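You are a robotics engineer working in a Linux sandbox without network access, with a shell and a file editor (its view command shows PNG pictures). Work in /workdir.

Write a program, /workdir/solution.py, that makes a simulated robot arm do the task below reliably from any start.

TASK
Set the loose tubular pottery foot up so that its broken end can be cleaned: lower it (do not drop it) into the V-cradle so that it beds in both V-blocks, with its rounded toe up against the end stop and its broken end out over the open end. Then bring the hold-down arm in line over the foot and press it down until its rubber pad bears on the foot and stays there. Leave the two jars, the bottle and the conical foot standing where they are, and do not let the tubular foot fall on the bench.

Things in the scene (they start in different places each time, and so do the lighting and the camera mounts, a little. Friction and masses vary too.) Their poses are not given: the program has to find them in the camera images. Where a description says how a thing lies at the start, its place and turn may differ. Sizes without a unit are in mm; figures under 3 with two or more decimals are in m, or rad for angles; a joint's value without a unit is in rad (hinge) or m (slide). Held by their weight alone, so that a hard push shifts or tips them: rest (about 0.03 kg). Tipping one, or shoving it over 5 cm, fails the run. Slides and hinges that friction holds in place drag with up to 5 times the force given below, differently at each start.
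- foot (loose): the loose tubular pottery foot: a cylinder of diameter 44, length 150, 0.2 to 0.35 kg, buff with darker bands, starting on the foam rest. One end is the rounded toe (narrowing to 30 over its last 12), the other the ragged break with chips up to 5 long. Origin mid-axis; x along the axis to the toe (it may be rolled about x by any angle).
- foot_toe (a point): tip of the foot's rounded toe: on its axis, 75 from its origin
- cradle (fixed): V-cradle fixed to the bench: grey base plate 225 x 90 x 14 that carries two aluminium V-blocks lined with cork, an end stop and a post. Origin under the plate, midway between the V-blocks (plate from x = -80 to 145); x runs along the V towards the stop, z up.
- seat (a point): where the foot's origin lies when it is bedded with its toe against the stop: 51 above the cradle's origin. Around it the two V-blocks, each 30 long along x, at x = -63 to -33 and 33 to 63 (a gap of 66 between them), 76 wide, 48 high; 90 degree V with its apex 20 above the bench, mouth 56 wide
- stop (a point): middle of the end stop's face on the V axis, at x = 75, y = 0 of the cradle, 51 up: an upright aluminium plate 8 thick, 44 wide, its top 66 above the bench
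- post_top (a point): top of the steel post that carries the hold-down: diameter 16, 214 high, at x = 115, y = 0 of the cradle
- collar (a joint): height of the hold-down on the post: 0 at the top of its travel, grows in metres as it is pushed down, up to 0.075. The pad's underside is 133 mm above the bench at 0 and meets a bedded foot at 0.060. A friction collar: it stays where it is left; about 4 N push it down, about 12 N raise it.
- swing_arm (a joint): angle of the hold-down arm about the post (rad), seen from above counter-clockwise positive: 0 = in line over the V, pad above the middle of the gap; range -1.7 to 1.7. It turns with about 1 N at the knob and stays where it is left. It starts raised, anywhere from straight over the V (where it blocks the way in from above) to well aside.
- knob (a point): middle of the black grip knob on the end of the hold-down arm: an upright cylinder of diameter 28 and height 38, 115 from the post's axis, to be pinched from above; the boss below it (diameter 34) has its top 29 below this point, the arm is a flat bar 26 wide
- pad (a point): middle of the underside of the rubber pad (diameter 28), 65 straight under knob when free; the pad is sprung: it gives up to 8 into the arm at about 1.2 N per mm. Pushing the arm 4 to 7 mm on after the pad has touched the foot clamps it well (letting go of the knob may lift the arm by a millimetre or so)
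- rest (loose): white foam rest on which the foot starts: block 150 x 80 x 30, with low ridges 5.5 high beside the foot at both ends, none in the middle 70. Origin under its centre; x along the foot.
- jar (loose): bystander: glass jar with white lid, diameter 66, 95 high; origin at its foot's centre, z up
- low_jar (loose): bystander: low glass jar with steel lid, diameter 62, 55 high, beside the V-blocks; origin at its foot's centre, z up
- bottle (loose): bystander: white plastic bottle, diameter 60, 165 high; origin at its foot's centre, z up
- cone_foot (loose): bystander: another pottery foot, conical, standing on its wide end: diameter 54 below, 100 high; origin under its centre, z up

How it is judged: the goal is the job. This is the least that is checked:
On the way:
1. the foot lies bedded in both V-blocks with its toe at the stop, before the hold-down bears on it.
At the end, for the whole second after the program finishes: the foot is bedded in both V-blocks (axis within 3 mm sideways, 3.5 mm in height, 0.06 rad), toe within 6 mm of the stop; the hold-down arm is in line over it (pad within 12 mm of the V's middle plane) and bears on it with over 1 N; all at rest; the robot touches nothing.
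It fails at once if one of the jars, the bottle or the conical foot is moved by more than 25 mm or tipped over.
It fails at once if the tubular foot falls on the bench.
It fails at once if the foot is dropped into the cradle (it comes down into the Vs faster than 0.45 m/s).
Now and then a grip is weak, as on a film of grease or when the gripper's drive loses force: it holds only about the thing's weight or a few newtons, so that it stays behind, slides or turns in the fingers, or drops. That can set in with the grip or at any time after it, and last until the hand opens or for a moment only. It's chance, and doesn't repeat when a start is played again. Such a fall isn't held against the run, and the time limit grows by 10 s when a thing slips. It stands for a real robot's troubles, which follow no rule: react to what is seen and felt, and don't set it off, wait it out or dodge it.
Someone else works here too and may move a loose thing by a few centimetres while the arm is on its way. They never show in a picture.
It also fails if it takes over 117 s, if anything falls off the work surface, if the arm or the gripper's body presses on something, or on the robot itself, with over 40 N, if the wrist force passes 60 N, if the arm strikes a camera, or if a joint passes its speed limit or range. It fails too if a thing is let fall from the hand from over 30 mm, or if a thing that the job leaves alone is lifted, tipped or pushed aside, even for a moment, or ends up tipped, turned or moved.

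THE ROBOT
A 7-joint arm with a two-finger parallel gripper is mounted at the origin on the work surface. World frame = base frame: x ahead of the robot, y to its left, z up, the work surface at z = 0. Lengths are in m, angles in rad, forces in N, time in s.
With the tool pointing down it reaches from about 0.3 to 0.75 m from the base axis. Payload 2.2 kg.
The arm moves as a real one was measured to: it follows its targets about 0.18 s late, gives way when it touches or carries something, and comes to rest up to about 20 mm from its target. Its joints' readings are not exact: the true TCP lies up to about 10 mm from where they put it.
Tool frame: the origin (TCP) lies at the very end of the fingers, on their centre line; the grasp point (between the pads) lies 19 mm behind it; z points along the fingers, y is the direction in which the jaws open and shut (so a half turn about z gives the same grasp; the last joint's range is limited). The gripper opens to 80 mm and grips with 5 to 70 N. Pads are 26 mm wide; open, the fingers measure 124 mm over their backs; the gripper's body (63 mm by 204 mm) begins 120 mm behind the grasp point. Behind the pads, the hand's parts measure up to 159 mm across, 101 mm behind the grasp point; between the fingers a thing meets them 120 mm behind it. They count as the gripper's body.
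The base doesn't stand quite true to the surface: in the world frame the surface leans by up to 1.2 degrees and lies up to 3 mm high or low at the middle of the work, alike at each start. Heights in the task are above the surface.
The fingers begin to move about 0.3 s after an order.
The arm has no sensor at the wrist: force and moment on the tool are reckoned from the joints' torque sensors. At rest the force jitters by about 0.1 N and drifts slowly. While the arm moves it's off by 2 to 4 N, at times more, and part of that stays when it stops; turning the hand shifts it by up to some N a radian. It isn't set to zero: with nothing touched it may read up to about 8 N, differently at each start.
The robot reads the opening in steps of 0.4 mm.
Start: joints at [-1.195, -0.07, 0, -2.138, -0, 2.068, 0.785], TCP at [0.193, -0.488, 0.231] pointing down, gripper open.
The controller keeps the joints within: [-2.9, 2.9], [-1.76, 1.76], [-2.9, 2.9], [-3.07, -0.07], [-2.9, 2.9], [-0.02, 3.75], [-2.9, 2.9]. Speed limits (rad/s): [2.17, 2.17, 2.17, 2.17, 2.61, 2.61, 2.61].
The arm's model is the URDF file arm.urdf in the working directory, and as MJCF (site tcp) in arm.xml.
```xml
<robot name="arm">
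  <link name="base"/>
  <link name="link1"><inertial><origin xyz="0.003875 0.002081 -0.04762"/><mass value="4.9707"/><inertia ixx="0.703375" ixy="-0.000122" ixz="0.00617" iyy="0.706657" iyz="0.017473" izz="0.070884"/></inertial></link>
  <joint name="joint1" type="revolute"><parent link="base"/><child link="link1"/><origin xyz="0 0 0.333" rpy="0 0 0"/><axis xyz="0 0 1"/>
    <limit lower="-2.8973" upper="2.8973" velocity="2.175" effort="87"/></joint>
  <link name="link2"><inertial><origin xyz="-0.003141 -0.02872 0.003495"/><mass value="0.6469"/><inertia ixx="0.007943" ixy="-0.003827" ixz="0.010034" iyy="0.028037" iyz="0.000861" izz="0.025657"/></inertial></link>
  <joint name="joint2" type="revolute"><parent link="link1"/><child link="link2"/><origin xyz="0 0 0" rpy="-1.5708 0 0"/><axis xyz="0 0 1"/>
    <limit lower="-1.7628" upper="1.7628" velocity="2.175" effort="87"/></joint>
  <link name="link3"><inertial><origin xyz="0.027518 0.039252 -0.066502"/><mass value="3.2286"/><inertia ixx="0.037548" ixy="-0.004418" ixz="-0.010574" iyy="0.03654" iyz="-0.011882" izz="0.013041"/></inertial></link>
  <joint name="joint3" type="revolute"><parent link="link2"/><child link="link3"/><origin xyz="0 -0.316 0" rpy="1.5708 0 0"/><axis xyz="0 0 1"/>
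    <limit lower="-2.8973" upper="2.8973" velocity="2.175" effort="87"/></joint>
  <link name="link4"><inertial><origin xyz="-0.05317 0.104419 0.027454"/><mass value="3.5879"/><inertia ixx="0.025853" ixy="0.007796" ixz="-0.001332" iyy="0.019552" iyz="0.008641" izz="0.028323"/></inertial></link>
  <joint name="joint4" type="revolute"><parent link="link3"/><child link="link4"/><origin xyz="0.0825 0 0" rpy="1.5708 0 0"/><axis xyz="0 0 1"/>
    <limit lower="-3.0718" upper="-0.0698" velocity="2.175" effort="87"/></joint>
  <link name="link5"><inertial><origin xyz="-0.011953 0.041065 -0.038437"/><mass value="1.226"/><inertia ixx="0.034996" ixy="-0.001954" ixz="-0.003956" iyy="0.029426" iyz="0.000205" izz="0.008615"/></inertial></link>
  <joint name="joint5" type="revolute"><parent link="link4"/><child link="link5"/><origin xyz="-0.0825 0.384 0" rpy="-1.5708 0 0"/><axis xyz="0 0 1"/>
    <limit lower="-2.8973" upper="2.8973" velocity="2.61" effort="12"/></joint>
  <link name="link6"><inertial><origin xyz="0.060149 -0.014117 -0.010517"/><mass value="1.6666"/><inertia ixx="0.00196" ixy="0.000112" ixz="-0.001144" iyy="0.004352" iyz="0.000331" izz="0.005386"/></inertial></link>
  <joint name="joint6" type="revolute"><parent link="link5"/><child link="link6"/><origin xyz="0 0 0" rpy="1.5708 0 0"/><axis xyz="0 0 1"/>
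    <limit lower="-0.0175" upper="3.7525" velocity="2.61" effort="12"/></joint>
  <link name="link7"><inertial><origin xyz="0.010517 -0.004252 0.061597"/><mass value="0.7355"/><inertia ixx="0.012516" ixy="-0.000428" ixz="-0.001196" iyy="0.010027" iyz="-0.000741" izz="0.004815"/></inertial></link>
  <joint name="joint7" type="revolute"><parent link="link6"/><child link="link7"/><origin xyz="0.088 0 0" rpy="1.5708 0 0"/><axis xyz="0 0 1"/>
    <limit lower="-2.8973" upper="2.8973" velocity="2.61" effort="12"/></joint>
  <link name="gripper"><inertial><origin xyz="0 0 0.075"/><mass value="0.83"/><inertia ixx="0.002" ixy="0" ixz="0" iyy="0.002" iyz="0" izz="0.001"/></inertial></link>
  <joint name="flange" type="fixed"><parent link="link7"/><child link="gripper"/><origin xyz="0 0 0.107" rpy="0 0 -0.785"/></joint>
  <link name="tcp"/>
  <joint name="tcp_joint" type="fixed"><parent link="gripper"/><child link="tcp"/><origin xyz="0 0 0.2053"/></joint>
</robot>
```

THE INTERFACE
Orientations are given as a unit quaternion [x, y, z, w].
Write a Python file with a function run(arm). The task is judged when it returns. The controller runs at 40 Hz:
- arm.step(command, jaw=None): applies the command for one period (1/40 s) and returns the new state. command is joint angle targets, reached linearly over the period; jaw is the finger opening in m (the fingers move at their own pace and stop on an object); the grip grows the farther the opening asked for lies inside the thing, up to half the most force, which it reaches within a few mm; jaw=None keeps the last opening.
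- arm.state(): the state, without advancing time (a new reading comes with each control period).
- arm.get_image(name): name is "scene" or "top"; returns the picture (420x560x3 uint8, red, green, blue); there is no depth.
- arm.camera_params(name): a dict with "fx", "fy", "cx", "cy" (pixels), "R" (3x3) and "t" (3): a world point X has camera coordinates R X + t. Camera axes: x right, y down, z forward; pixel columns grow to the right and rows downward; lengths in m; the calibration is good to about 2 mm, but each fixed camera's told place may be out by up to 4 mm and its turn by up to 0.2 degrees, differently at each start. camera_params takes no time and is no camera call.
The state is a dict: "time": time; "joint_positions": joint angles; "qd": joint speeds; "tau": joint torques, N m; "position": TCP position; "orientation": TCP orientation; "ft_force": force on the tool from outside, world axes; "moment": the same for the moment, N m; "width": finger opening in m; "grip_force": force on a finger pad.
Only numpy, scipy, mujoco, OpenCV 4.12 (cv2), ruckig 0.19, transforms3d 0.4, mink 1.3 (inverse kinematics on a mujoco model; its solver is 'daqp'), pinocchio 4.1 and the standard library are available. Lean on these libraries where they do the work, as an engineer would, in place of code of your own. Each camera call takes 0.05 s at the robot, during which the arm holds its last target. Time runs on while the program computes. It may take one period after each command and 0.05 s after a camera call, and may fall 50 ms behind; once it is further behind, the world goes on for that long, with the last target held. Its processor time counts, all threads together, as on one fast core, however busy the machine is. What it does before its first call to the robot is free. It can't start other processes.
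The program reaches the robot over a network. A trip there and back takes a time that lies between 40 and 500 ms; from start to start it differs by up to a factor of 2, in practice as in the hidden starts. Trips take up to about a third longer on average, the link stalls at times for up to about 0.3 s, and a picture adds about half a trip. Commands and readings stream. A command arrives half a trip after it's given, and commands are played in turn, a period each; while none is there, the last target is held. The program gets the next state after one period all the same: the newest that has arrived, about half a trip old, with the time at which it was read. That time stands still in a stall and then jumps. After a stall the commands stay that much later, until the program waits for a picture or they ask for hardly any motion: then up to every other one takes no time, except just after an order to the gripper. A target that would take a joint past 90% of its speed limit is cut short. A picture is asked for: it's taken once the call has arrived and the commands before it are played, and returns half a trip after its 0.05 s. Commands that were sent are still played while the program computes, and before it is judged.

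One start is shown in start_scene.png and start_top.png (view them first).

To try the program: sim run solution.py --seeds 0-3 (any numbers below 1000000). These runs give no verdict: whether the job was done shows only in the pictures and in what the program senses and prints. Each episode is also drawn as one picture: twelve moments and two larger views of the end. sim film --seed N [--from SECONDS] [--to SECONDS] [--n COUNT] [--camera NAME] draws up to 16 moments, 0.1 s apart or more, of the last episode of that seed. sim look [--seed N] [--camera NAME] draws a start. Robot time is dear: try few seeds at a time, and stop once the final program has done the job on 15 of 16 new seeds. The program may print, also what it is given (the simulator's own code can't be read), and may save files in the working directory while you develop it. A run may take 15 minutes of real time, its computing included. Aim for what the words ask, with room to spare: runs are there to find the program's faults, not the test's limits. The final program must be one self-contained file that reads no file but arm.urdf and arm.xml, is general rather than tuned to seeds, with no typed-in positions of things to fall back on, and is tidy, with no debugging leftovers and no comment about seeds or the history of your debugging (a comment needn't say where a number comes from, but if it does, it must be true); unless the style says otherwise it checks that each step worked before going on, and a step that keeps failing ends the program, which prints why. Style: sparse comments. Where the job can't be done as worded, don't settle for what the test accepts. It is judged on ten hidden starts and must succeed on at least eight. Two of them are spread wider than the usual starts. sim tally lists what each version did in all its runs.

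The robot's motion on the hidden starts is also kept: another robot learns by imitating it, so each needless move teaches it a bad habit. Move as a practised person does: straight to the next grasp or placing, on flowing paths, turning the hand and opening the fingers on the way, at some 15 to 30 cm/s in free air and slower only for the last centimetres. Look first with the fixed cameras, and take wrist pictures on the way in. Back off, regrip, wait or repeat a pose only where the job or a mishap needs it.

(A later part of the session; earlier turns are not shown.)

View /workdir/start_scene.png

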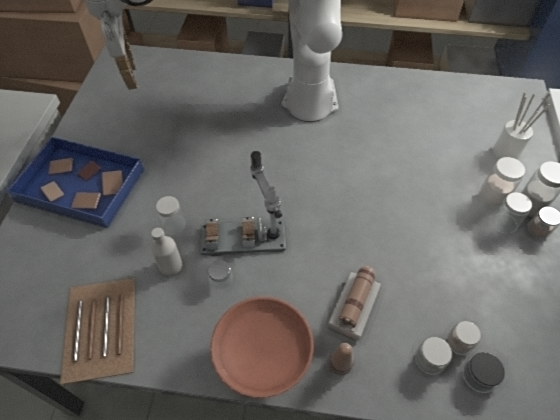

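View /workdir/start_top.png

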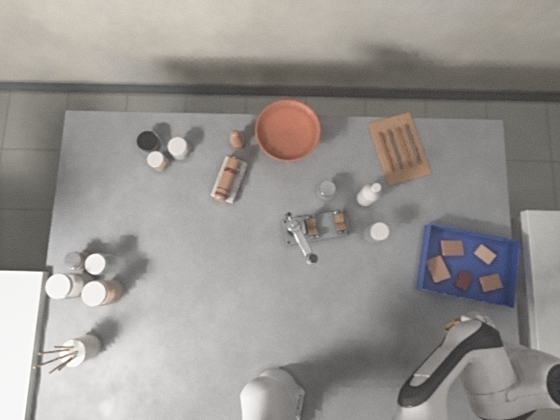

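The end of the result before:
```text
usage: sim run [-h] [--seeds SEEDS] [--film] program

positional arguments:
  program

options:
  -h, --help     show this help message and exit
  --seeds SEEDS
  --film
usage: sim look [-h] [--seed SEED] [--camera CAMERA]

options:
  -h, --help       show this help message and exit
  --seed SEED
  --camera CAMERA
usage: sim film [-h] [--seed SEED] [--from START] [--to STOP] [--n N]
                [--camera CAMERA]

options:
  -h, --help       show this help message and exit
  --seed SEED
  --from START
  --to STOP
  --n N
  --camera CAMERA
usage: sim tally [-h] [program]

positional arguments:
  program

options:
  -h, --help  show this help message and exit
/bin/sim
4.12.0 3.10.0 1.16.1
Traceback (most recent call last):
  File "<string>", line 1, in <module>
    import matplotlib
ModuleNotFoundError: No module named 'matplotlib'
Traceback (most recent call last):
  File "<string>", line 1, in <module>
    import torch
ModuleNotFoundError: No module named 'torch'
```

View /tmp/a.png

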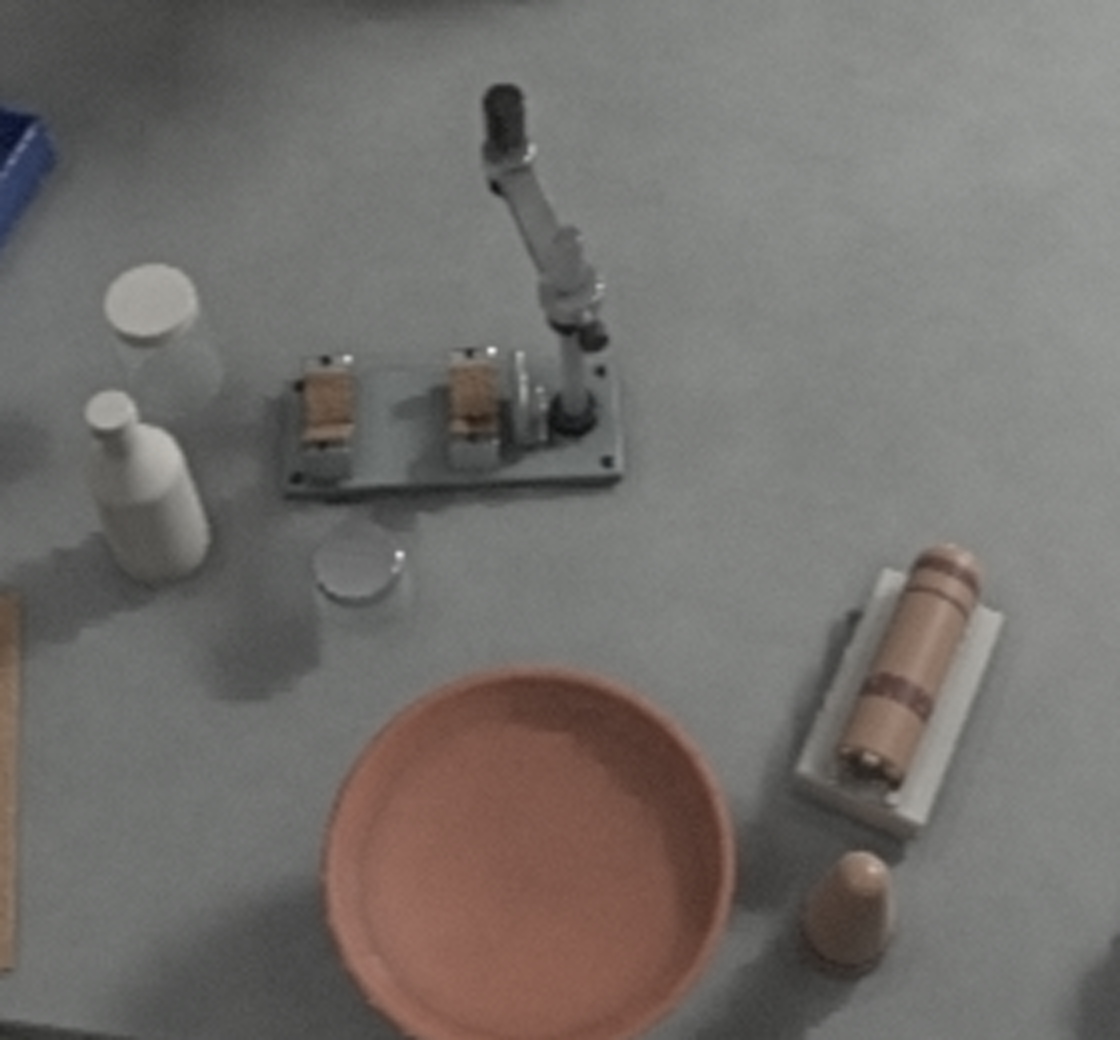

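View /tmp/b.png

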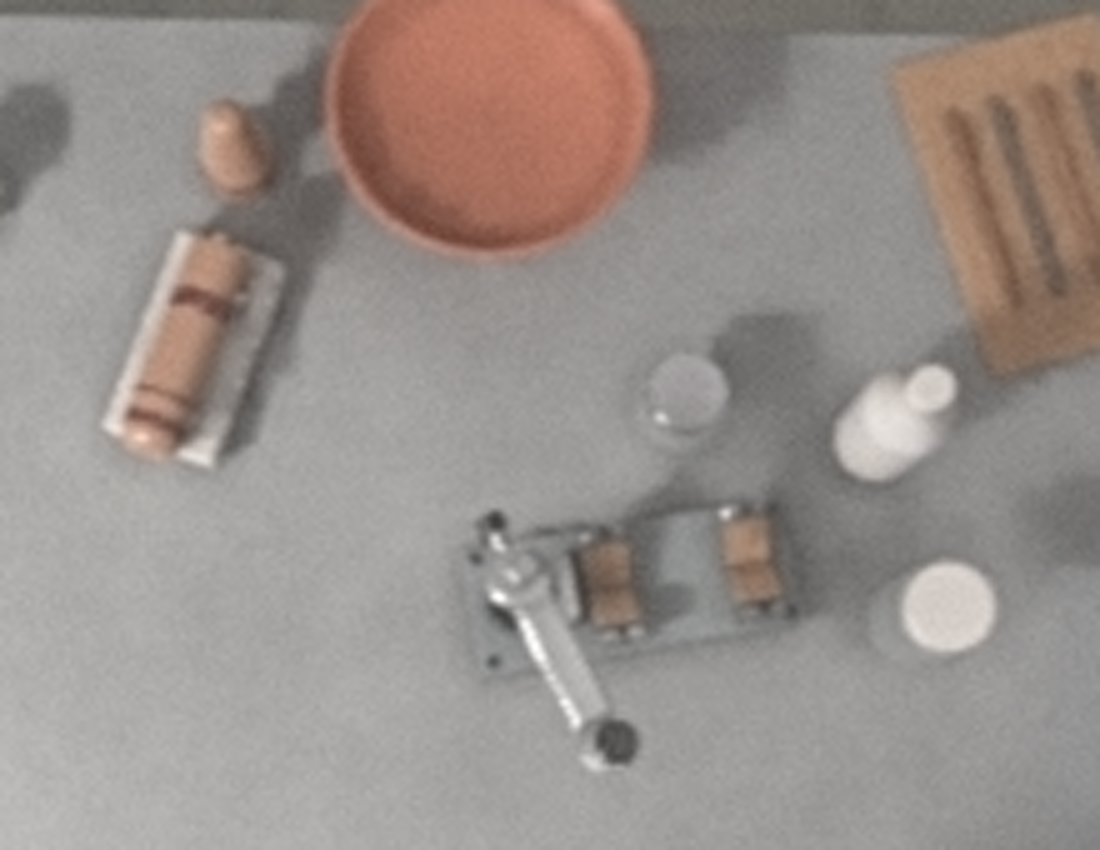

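```bash
cd /workdir; time sim look --seed 0; sim look --seed 1 --camera top; ls -la pics
```

```text
picture: /workdir/pics/look_1.png
picture: /workdir/pics/look_2.png
total 596
drwxr-xr-x 2 agent agent   4096 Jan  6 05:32 .
drwxr-xr-x 3 agent agent   4096 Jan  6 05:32 ..
-rw-r--r-- 1 agent agent 287480 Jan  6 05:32 look_1.png
-rw-r--r-- 1 agent agent 309190 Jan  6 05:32 look_2.png

real	0m1.377s
user	0m0.022s
sys	0m0.000s
```

```bash
cd /workdir; mkdir -p looks; for s in $(seq 0 47); do for c in scene top; do p=$(sim look --seed $s --camera $c | awk '{print $2}'); mv $p looks/${s}_$c.png; done; done; python -c "
import cv2,numpy as np
for c in ['top','scene']:
  ims=[cv2.imread(f'looks/{s}_{c}.png') for s in range(12)]
  print(ims[0].shape)
  cv2.imwrite(f'/tmp/{c}.png',np.vstack([np.hstack(ims[i*3:i*3+3]) for i in range(4)]))
"
```

View /tmp/top.png

View /tmp/scene.png

```text
(420, 560, 3)
(420, 560, 3)
```

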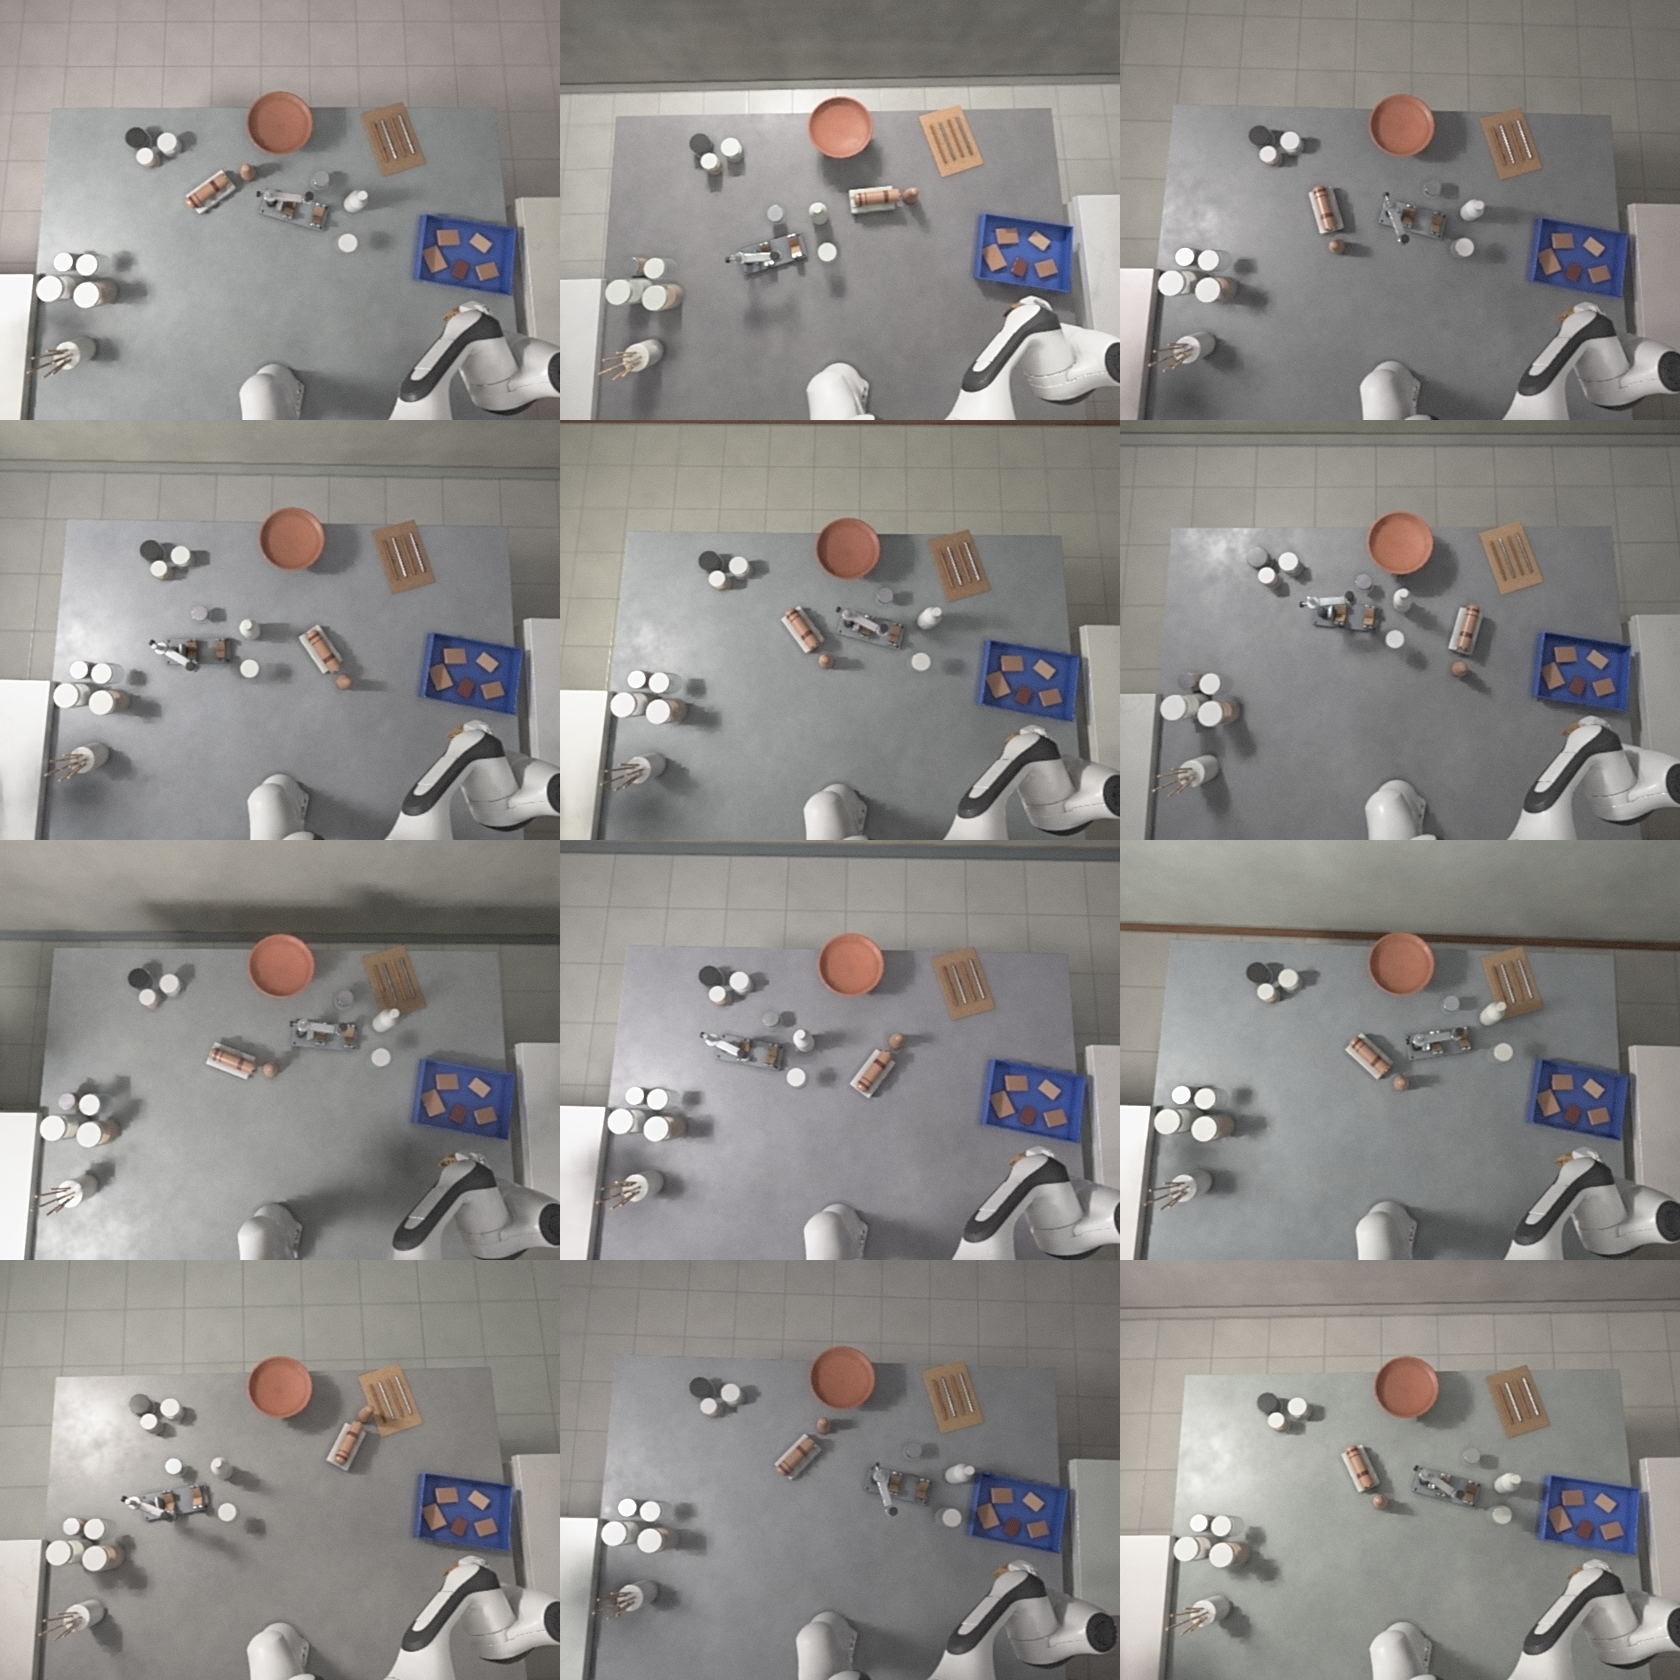

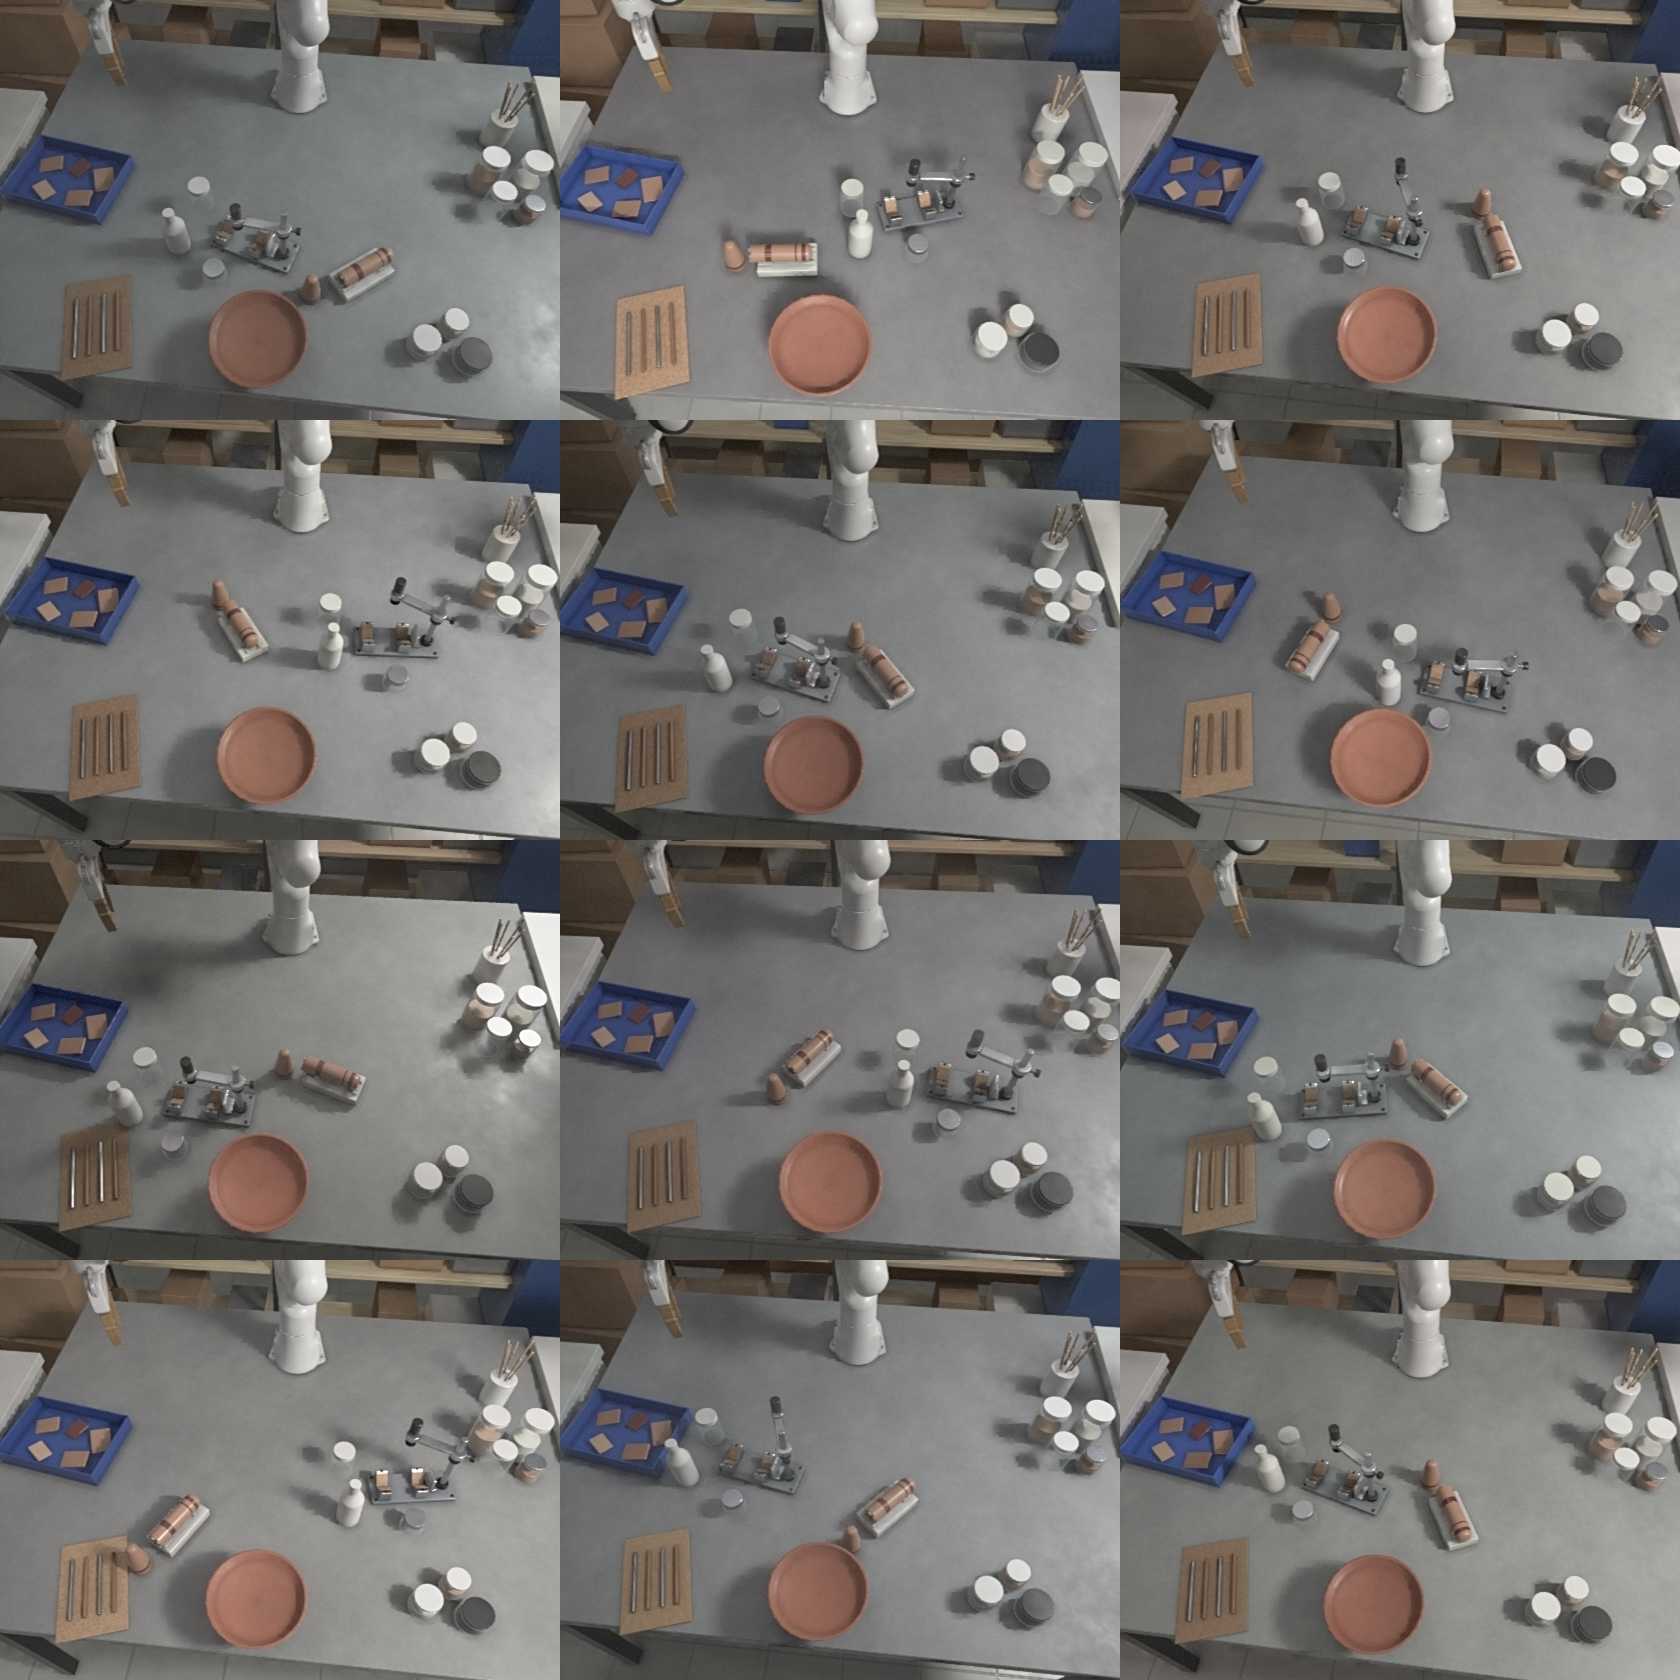

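```bash
cd /workdir; mkdir -p data; cat > probe.py <<'E'
import numpy as np, pickle, os, time
def run(arm):
    d={'cam':{c:arm.camera_params(c) for c in ('top','scene')},'s0':arm.state()}
    ims={'top':[],'scene':[]}; ts=[]
    for k in range(2):
        for c in ims:
            ims[c].append(arm.get_image(c)); ts.append(arm.state()['time'])
    d['ims']=ims
    n=len(os.listdir('data'))
    pickle.dump(d,open(f'data/p{time.time():.2f}.pkl','wb'))
    print(ts, d['cam'] if n==0 else '', d['s0'] if n==0 else '')
E
time sim run probe.py --seeds 0-1; ls data pics
```

```text
seed 0: ran (2.87 s)
  peaks (forces smoothed over 0.04 s; joint_speed as a share of its limit): {'wrist_N': 0.05, 'joint_speed': 0.0}
  printed:
    [0.2667, 0.6917, 1.0417, 1.4667]  
seed 1: ran (2.53 s)
  peaks (forces smoothed over 0.04 s; joint_speed as a share of its limit): {'wrist_N': 0.05, 'joint_speed': 0.0}
  printed:
    [0.225, 0.5167, 0.8083, 1.1167] {'top': {'fx': 373.72436730803815, 'fy': 373.72436730803815, 'cx': 279.0786785615411, 'cy': 213.5499205487909, 'R': array([[-0.02007249, -0.99974452,  0.01039152],
           [-0.98599332,  0.01807302, -0.16580272],
           [ 0.16557255, -0.01357404, -0.98610419]]), 't': array([0.00690956, 0.55789362, 1.21811326])}, 'scene': {'fx': 469.8273158565128, 'fy': 469.8273158565128, 'cx': 280.93413706890465, 'cy': 209.578537521815, 'R': array([[-0.05522256,  0.99844199, -0.00800325],
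           [ 0.82905395,  0.04138406, -0.5576351 ],
           [-0.5564351 , -0.03742916, -0.83004761]]), 't': array([ 0.01993582, -0.36687879,  1.55218248])}} {'time': 0.0, 'joint_positions': array([-1.19499487e+00, -7.03135510e-02,  5.83557387e-06, -2.14152628e+00,
            8.33277451e-06,  2.06794557e+00,  7.84987315e-01]), 'qd': array([-0.00156782,  0.00035707,  0.00131427,  0.00207464,  0.00117133,
            0.00137955,  0.00067763]), 'tau': array([ 7.65165262e-01, -2.95452453e+01,  7.23073736e-01,  2.28247796e+01,
            6.63861512e-01,  2.17851216e+00, -1.23959065e-02]), 'position': array([ 0.19216516, -0.48703238,  0.22957379]), 'orientation': array([ 0.82674906, -0.5625685 , -0.0013486 , -0.00092187]), 'ft_force': array([-0.00781095, -4.60148144, -1.48452586]), 'moment': array([ 0.00553075, -0.00141051, -0.03327908]), 'grip_force': 0.0, 'width': 0.080608}
2 run
data:
p1799213674.96.pkl
p1799213675.28.pkl

pics:
look_1.png
look_2.png

real	0m2.929s
user	0m0.018s
sys	0m0.004s
```

```bash
cd /workdir; sed -i 's/range(2)/range(1)/; s/    print(ts.*/    print(ts)/; s/time.time():.2f/time.time():.4f/' probe.py; sim run probe.py --seeds 2-15 | grep -v peaks | tr -d '\n'; python - <<'E'
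import pickle,glob,cv2,numpy as np,os
L=[cv2.imread(f'looks/{s}_top.png')[...,::-1].astype(float) for s in range(48)]
for f in glob.glob('data/p*.pkl'):
    d=pickle.load(open(f,'rb'))
    e=[np.abs(d['ims']['top'][0]-l).mean() for l in L]; s=int(np.argmin(e))
    os.rename(f,f'data/s{s}.pkl')
    print(s,round(min(e),2),[ (np.round(-c['R'].T@c['t'],3),round(c['fx'],1),round(c['cx'],1),round(c['cy'],1)) for c in d['cam'].values()])
    if len(d['ims']['top'])>1: print('noise',[(d['ims'][c][0].astype(float)-d['ims'][c][1]).std()/1.414 for c in d['ims']])
E
```

```text
seed 2: ran (1.96 s)  printed:    [0.275, 0.575]seed 3: ran (1.86 s)  printed:    [0.2167, 0.4667]seed 4: ran (2.38 s)  printed:    [0.3333, 0.9333]seed 5: ran (2.3 s)  printed:    [0.45, 0.8833]seed 6: ran (2.02 s)  printed:    [0.225, 0.625]seed 7: ran (1.88 s)  printed:    [0.25, 0.5083]seed 8: ran (1.97 s)  printed:    [0.25, 0.575]seed 9: ran (2.15 s)  printed:    [0.325, 0.725]seed 10: ran (2.03 s)  printed:    [0.25, 0.6333]seed 11: ran (2.14 s)  printed:    [0.325, 0.6833]seed 12: ran (1.97 s)  printed:    [0.2, 0.5667]seed 13: ran (1.97 s)  printed:    [0.2417, 0.5333]seed 14: ran (1.92 s)  printed:    [0.225, 0.5167]seed 15: ran (2.18 s)  printed:    [0.3167, 0.7333]14 run0 2.48 [(array([0.364, 0.003, 1.271]), 373.7, 279.1, 213.5), (array([1.167, 0.076, 1.12 ]), 469.8, 280.9, 209.6)]
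noise [np.float64(2.243054705505253), np.float64(1.578329563493285)]
13 2.68 [(array([0.382, 0.011, 1.299]), 373.7, 279.1, 213.5), (array([1.192, 0.075, 1.111]), 469.8, 280.9, 209.6)]
7 2.53 [(array([0.346, 0.005, 1.277]), 373.7, 279.1, 213.5), (array([1.162, 0.057, 1.083]), 469.8, 280.9, 209.6)]
5 2.66 [(array([0.358, 0.026, 1.285]), 373.7, 279.1, 213.5), (array([1.172, 0.062, 1.107]), 469.8, 280.9, 209.6)]
9 2.5 [(array([0.357, 0.012, 1.297]), 373.7, 279.1, 213.5), (array([1.176, 0.081, 1.094]), 469.8, 280.9, 209.6)]
3 2.52 [(array([0.371, 0.014, 1.298]), 373.7, 279.1, 213.5), (array([1.185, 0.064, 1.109]), 469.8, 280.9, 209.6)]
2 2.65 [(array([0.358, 0.031, 1.297]), 373.7, 279.1, 213.5), (array([1.187, 0.08 , 1.108]), 469.8, 280.9, 209.6)]
11 2.49 [(array([0.355, 0.006, 1.304]), 373.7, 279.1, 213.5), (array([1.162, 0.092, 1.106]), 469.8, 280.9, 209.6)]
4 2.55 [(array([3.490e-01, 1.000e-03, 1.298e+00]), 373.7, 279.1, 213.5), (array([1.183, 0.09 , 1.107]), 469.8, 280.9, 209.6)]
8 2.61 [(array([0.38 , 0.023, 1.288]), 373.7, 279.1, 213.5), (array([1.199, 0.073, 1.082]), 469.8, 280.9, 209.6)]
12 2.55 [(array([0.368, 0.02 , 1.287]), 373.7, 279.1, 213.5), (array([1.174, 0.08 , 1.118]), 469.8, 280.9, 209.6)]
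6 2.59 [(array([ 3.860e-01, -1.000e-03,  1.287e+00]), 373.7, 279.1, 213.5), (array([1.168, 0.068, 1.113]), 469.8, 280.9, 209.6)]
1 2.48 [(array([0.349, 0.013, 1.294]), 373.7, 279.1, 213.5), (array([1.169, 0.053, 1.084]), 469.8, 280.9, 209.6)]
noise [np.float64(2.2490302543391962), np.float64(1.4793216638026105)]
14 2.7 [(array([0.379, 0.012, 1.29 ]), 373.7, 279.1, 213.5), (array([1.186, 0.064, 1.101]), 469.8, 280.9, 209.6)]
10 2.65 [(array([0.384, 0.006, 1.304]), 373.7, 279.1, 213.5), (array([1.17 , 0.079, 1.105]), 469.8, 280.9, 209.6)]
15 2.51 [(array([0.354, 0.018, 1.297]), 373.7, 279.1, 213.5), (array([1.17 , 0.05 , 1.094]), 469.8, 280.9, 209.6)]
```

```bash
cd /workdir; python - <<'E'
import cv2,numpy as np
ims=[cv2.imread(f'looks/{s}_top.png')[100:320,90:450] for s in range(12,48)]
for i,m in enumerate(ims): cv2.putText(m,str(i+12),(5,15),0,.5,(0,255,255))
cv2.imwrite(f'/tmp/top.png',np.vstack([np.hstack(ims[i*5:i*5+5]) for i in range(7)]))
E
cat > common.py <<'E'
import pickle,numpy as np,cv2
def load(s):
    d=pickle.load(open(f'/workdir/data/s{s}.pkl','rb')); return d['cam'],{k:v[0] for k,v in d['ims'].items()}
def proj(c,X):
    Y=np.asarray(X)@c['R'].T+c['t']; return np.stack([c['fx']*Y[...,0]/Y[...,2]+c['cx'],c['fy']*Y[...,1]/Y[...,2]+c['cy']],-1)
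def back(c,uv,z):
    d=c['R'].T@np.array([(uv[0]-c['cx'])/c['fx'],(uv[1]-c['cy'])/c['fy'],1]);o=-c['R'].T@c['t'];return o+d*(z-o[2])/d[2]
E
python - <<'E'
from common import *
rows=[]
for s,pt,ps in [(1,(208,255),(360,200)),(2,(292,217),(268,215)),(7,(185,212),(415,230)),(6,(322,195),(210,250))]:
    cam,im=load(s)
    r=[cv2.resize(cv2.getRectSubPix(im[c],(w,w*3//4),p),(800,600),interpolation=cv2.INTER_CUBIC) for c,p,w in(('top',pt,112),('scene',ps,140))]
    rows.append(np.hstack(r))
cv2.imwrite('/tmp/a.png',np.vstack(rows[:3])[...,::-1])
E
```

View /tmp/top.png

View /tmp/a.png

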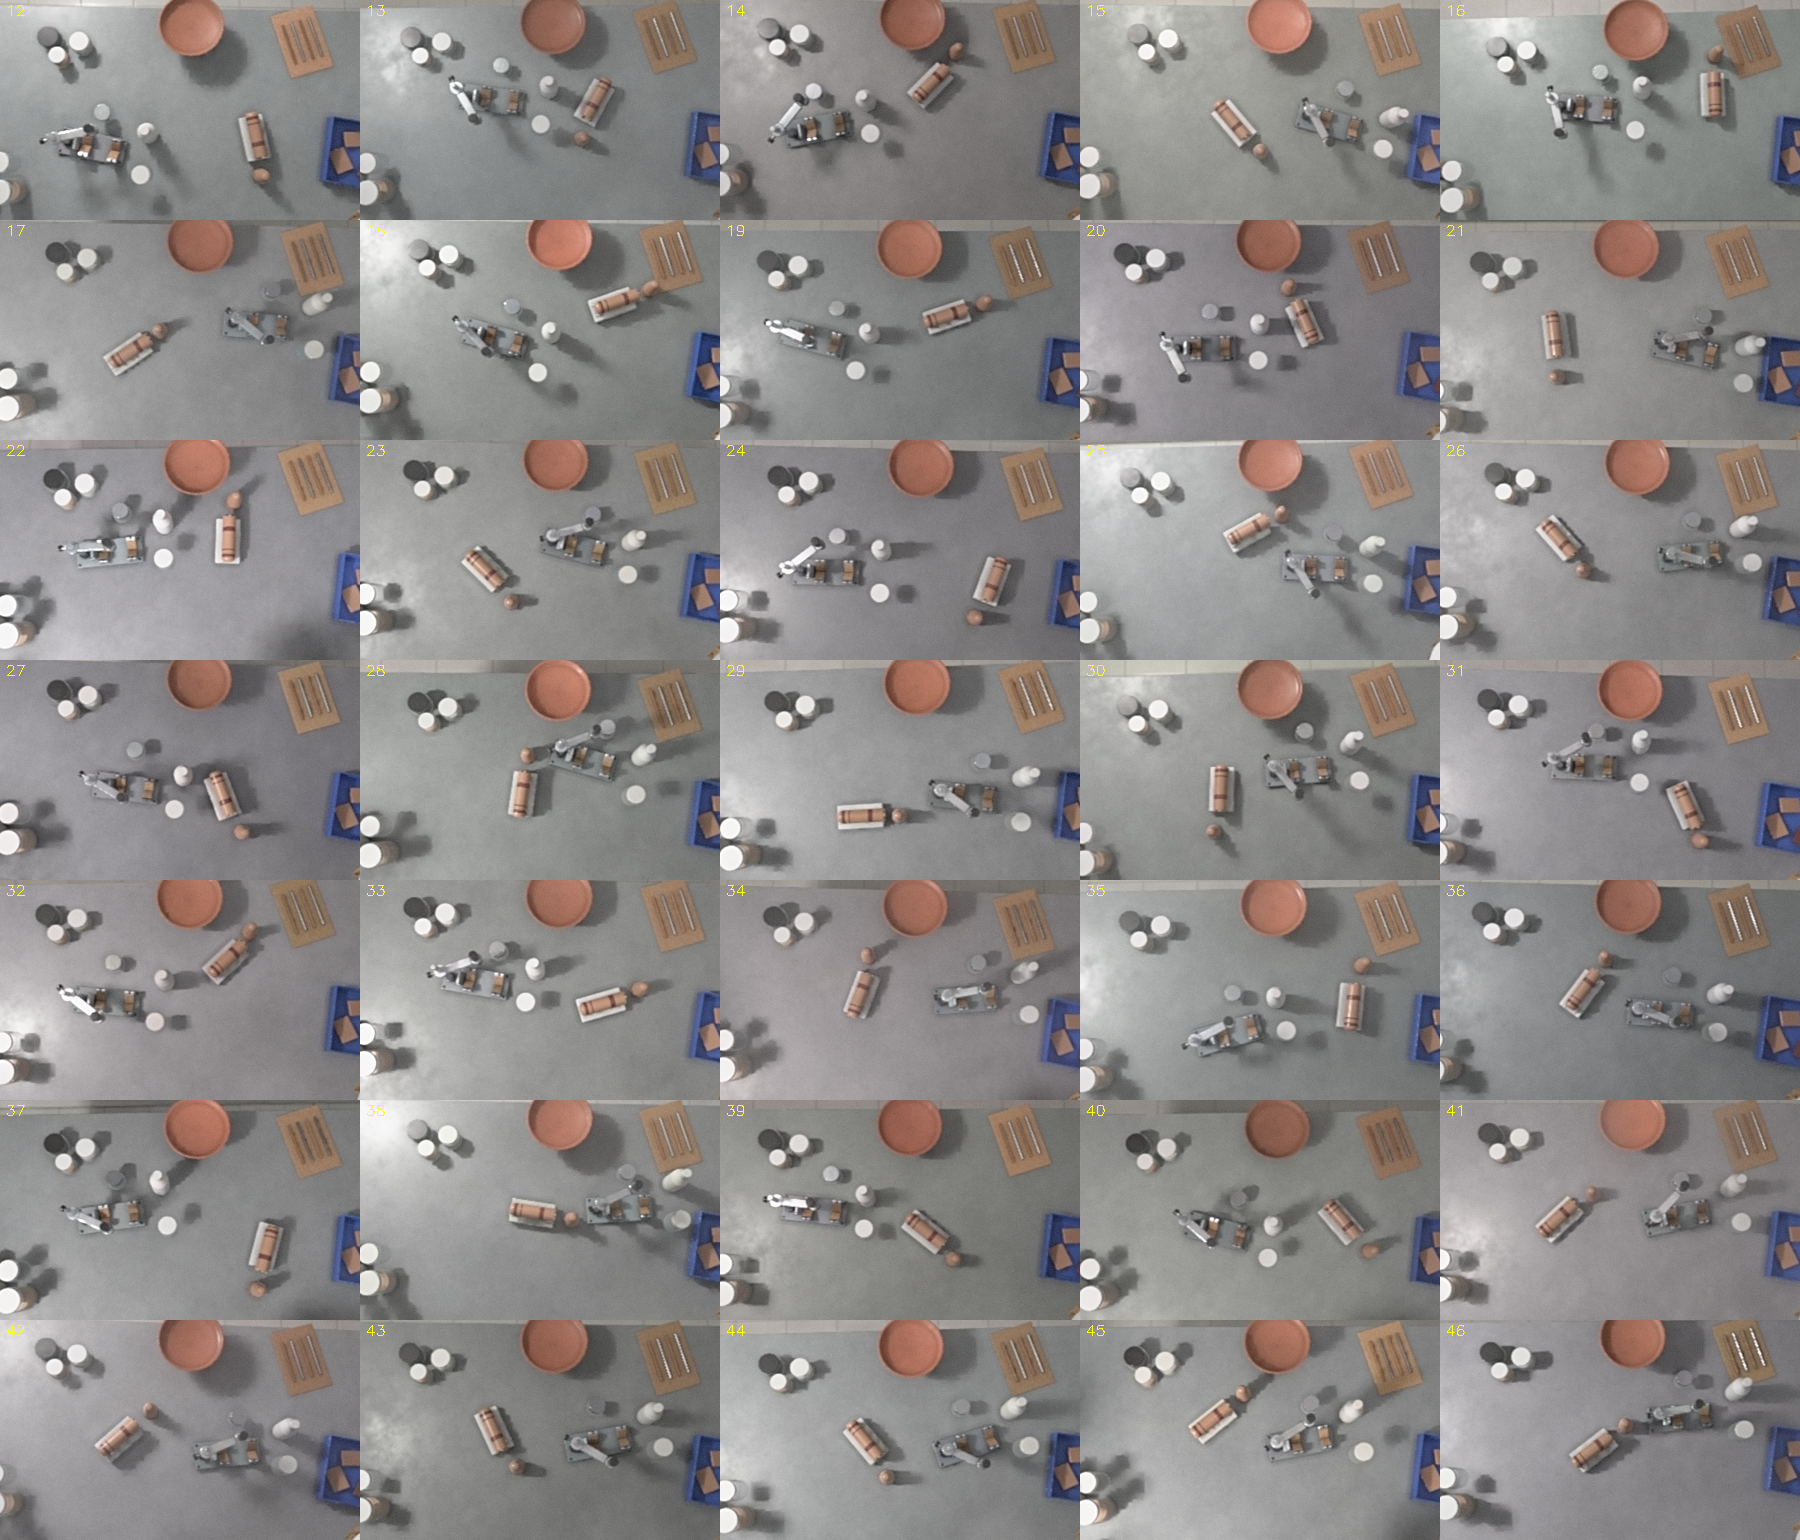

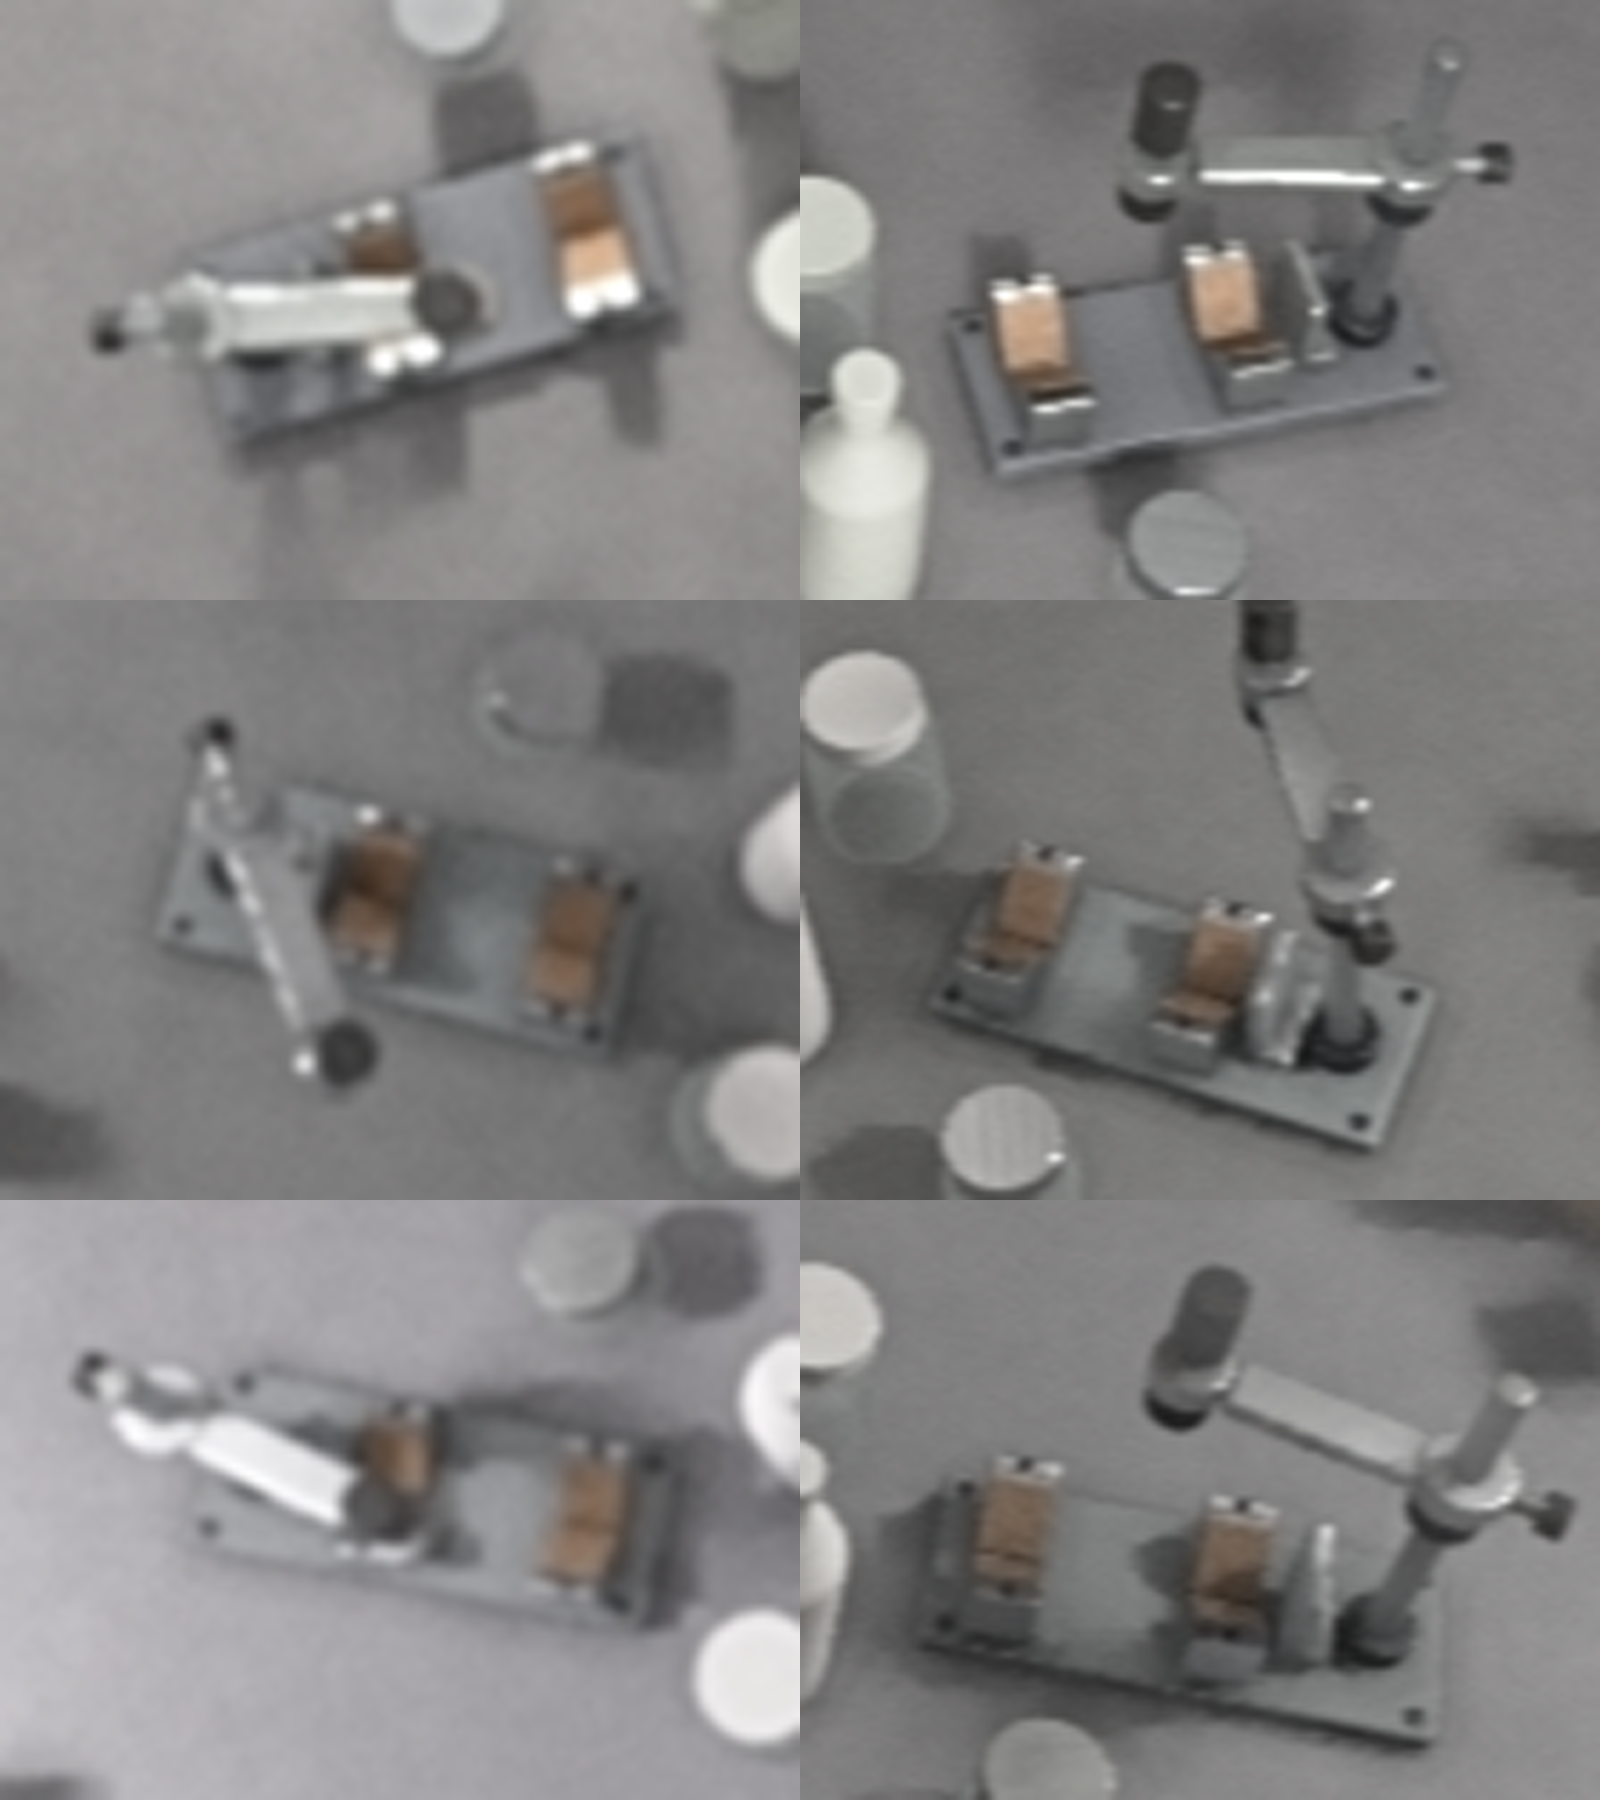

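```bash
cd /workdir; mkdir -p logs; cat > exp1.py <<'E'
import numpy as np, pickle, time, mujoco
m=mujoco.MjModel.from_xml_path('arm.xml'); d=mujoco.MjData(m)
def fk(q):
    d.qpos[:]=q; mujoco.mj_kinematics(m,d); mujoco.mj_comPos(m,d)
    J=np.zeros((6,7)); mujoco.mj_jacSite(m,d,J[:3],J[3:],0)
    return d.site_xpos[0].copy(), d.site_xmat[0].reshape(3,3).copy(), J
def ik(p,q):
    c,s=np.cos(p[3]),np.sin(p[3]); Rt=np.array([[c,s,0],[s,-c,0],[0,0,-1]]); q=q.copy(); idx=[0,1,3,4,5,6]
    for _ in range(4):
        x,R,J=fk(q); e=np.r_[p[:3]-x, .5*np.cross(R.T,Rt.T).sum(0)]
        q[idx]+=np.linalg.solve(J[:,idx],e)
    return q
def run(arm):
    log=[];pics=[]
    q=np.array([-1.195,-0.07,0,-2.138,0,2.068,0.785]); p=np.r_[fk(q)[0],-1.195]
    def step(jaw=None):
        s=arm.step(q,jaw); log.append((q.copy(),p.copy(),s,jaw))
    def move(t,T,hold=1.0,jaw=None):
        nonlocal q,p
        p0=p.copy(); n=int(T*40)
        for i in range(1,n+1):
            u=i/n; p=p0+(np.array(t)-p0)*(10*u**3-15*u**4+6*u**5); q=ik(p,q); step(jaw)
        for i in range(int(hold*40)): step(jaw)
    def pic():
        pics.append(({c:arm.get_image(c) for c in ('top','scene')},arm.state(),len(log)))
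    pic()
    move([.45,-.25,.27,0],2.2); pic()
    move([.58,-.2,.27,1.57],1.6); pic()
    move([.55,.0,.27,1.0],1.3); pic()
    move([.55,.25,.27,1.57],1.5); pic()
    move([.42,.25,.27,0],1.5,jaw=.03); pic()
    move([.36,.15,.10,.5],1.5,jaw=.08); pic()
    move([.36,.18,.10,.5],1.5,.5)
    move([.39,.18,.10,.5],1.5,.5)
    move([.39,.18,.07,.5],1.5,.5)
    move([.36,.15,.10,.5],1.5,.5)
    pickle.dump(dict(log=log,pics=pics,cam={c:arm.camera_params(c) for c in ('top','scene')}),open(f'logs/e1_{time.time():.3f}.pkl','wb'))
E
time sim run exp1.py --seeds 0; ls logs
```

```text
seed 0: ran (30.76 s)
  peaks (forces smoothed over 0.04 s; joint_speed as a share of its limit): {'wrist_N': 1.37, 'joint_speed': 0.78}
seed 0 drawn, picture: /workdir/pics/film_17_0.png
1 run
e1_1799213819.857.pkl

real	0m16.977s
user	0m0.020s
sys	0m0.008s
```

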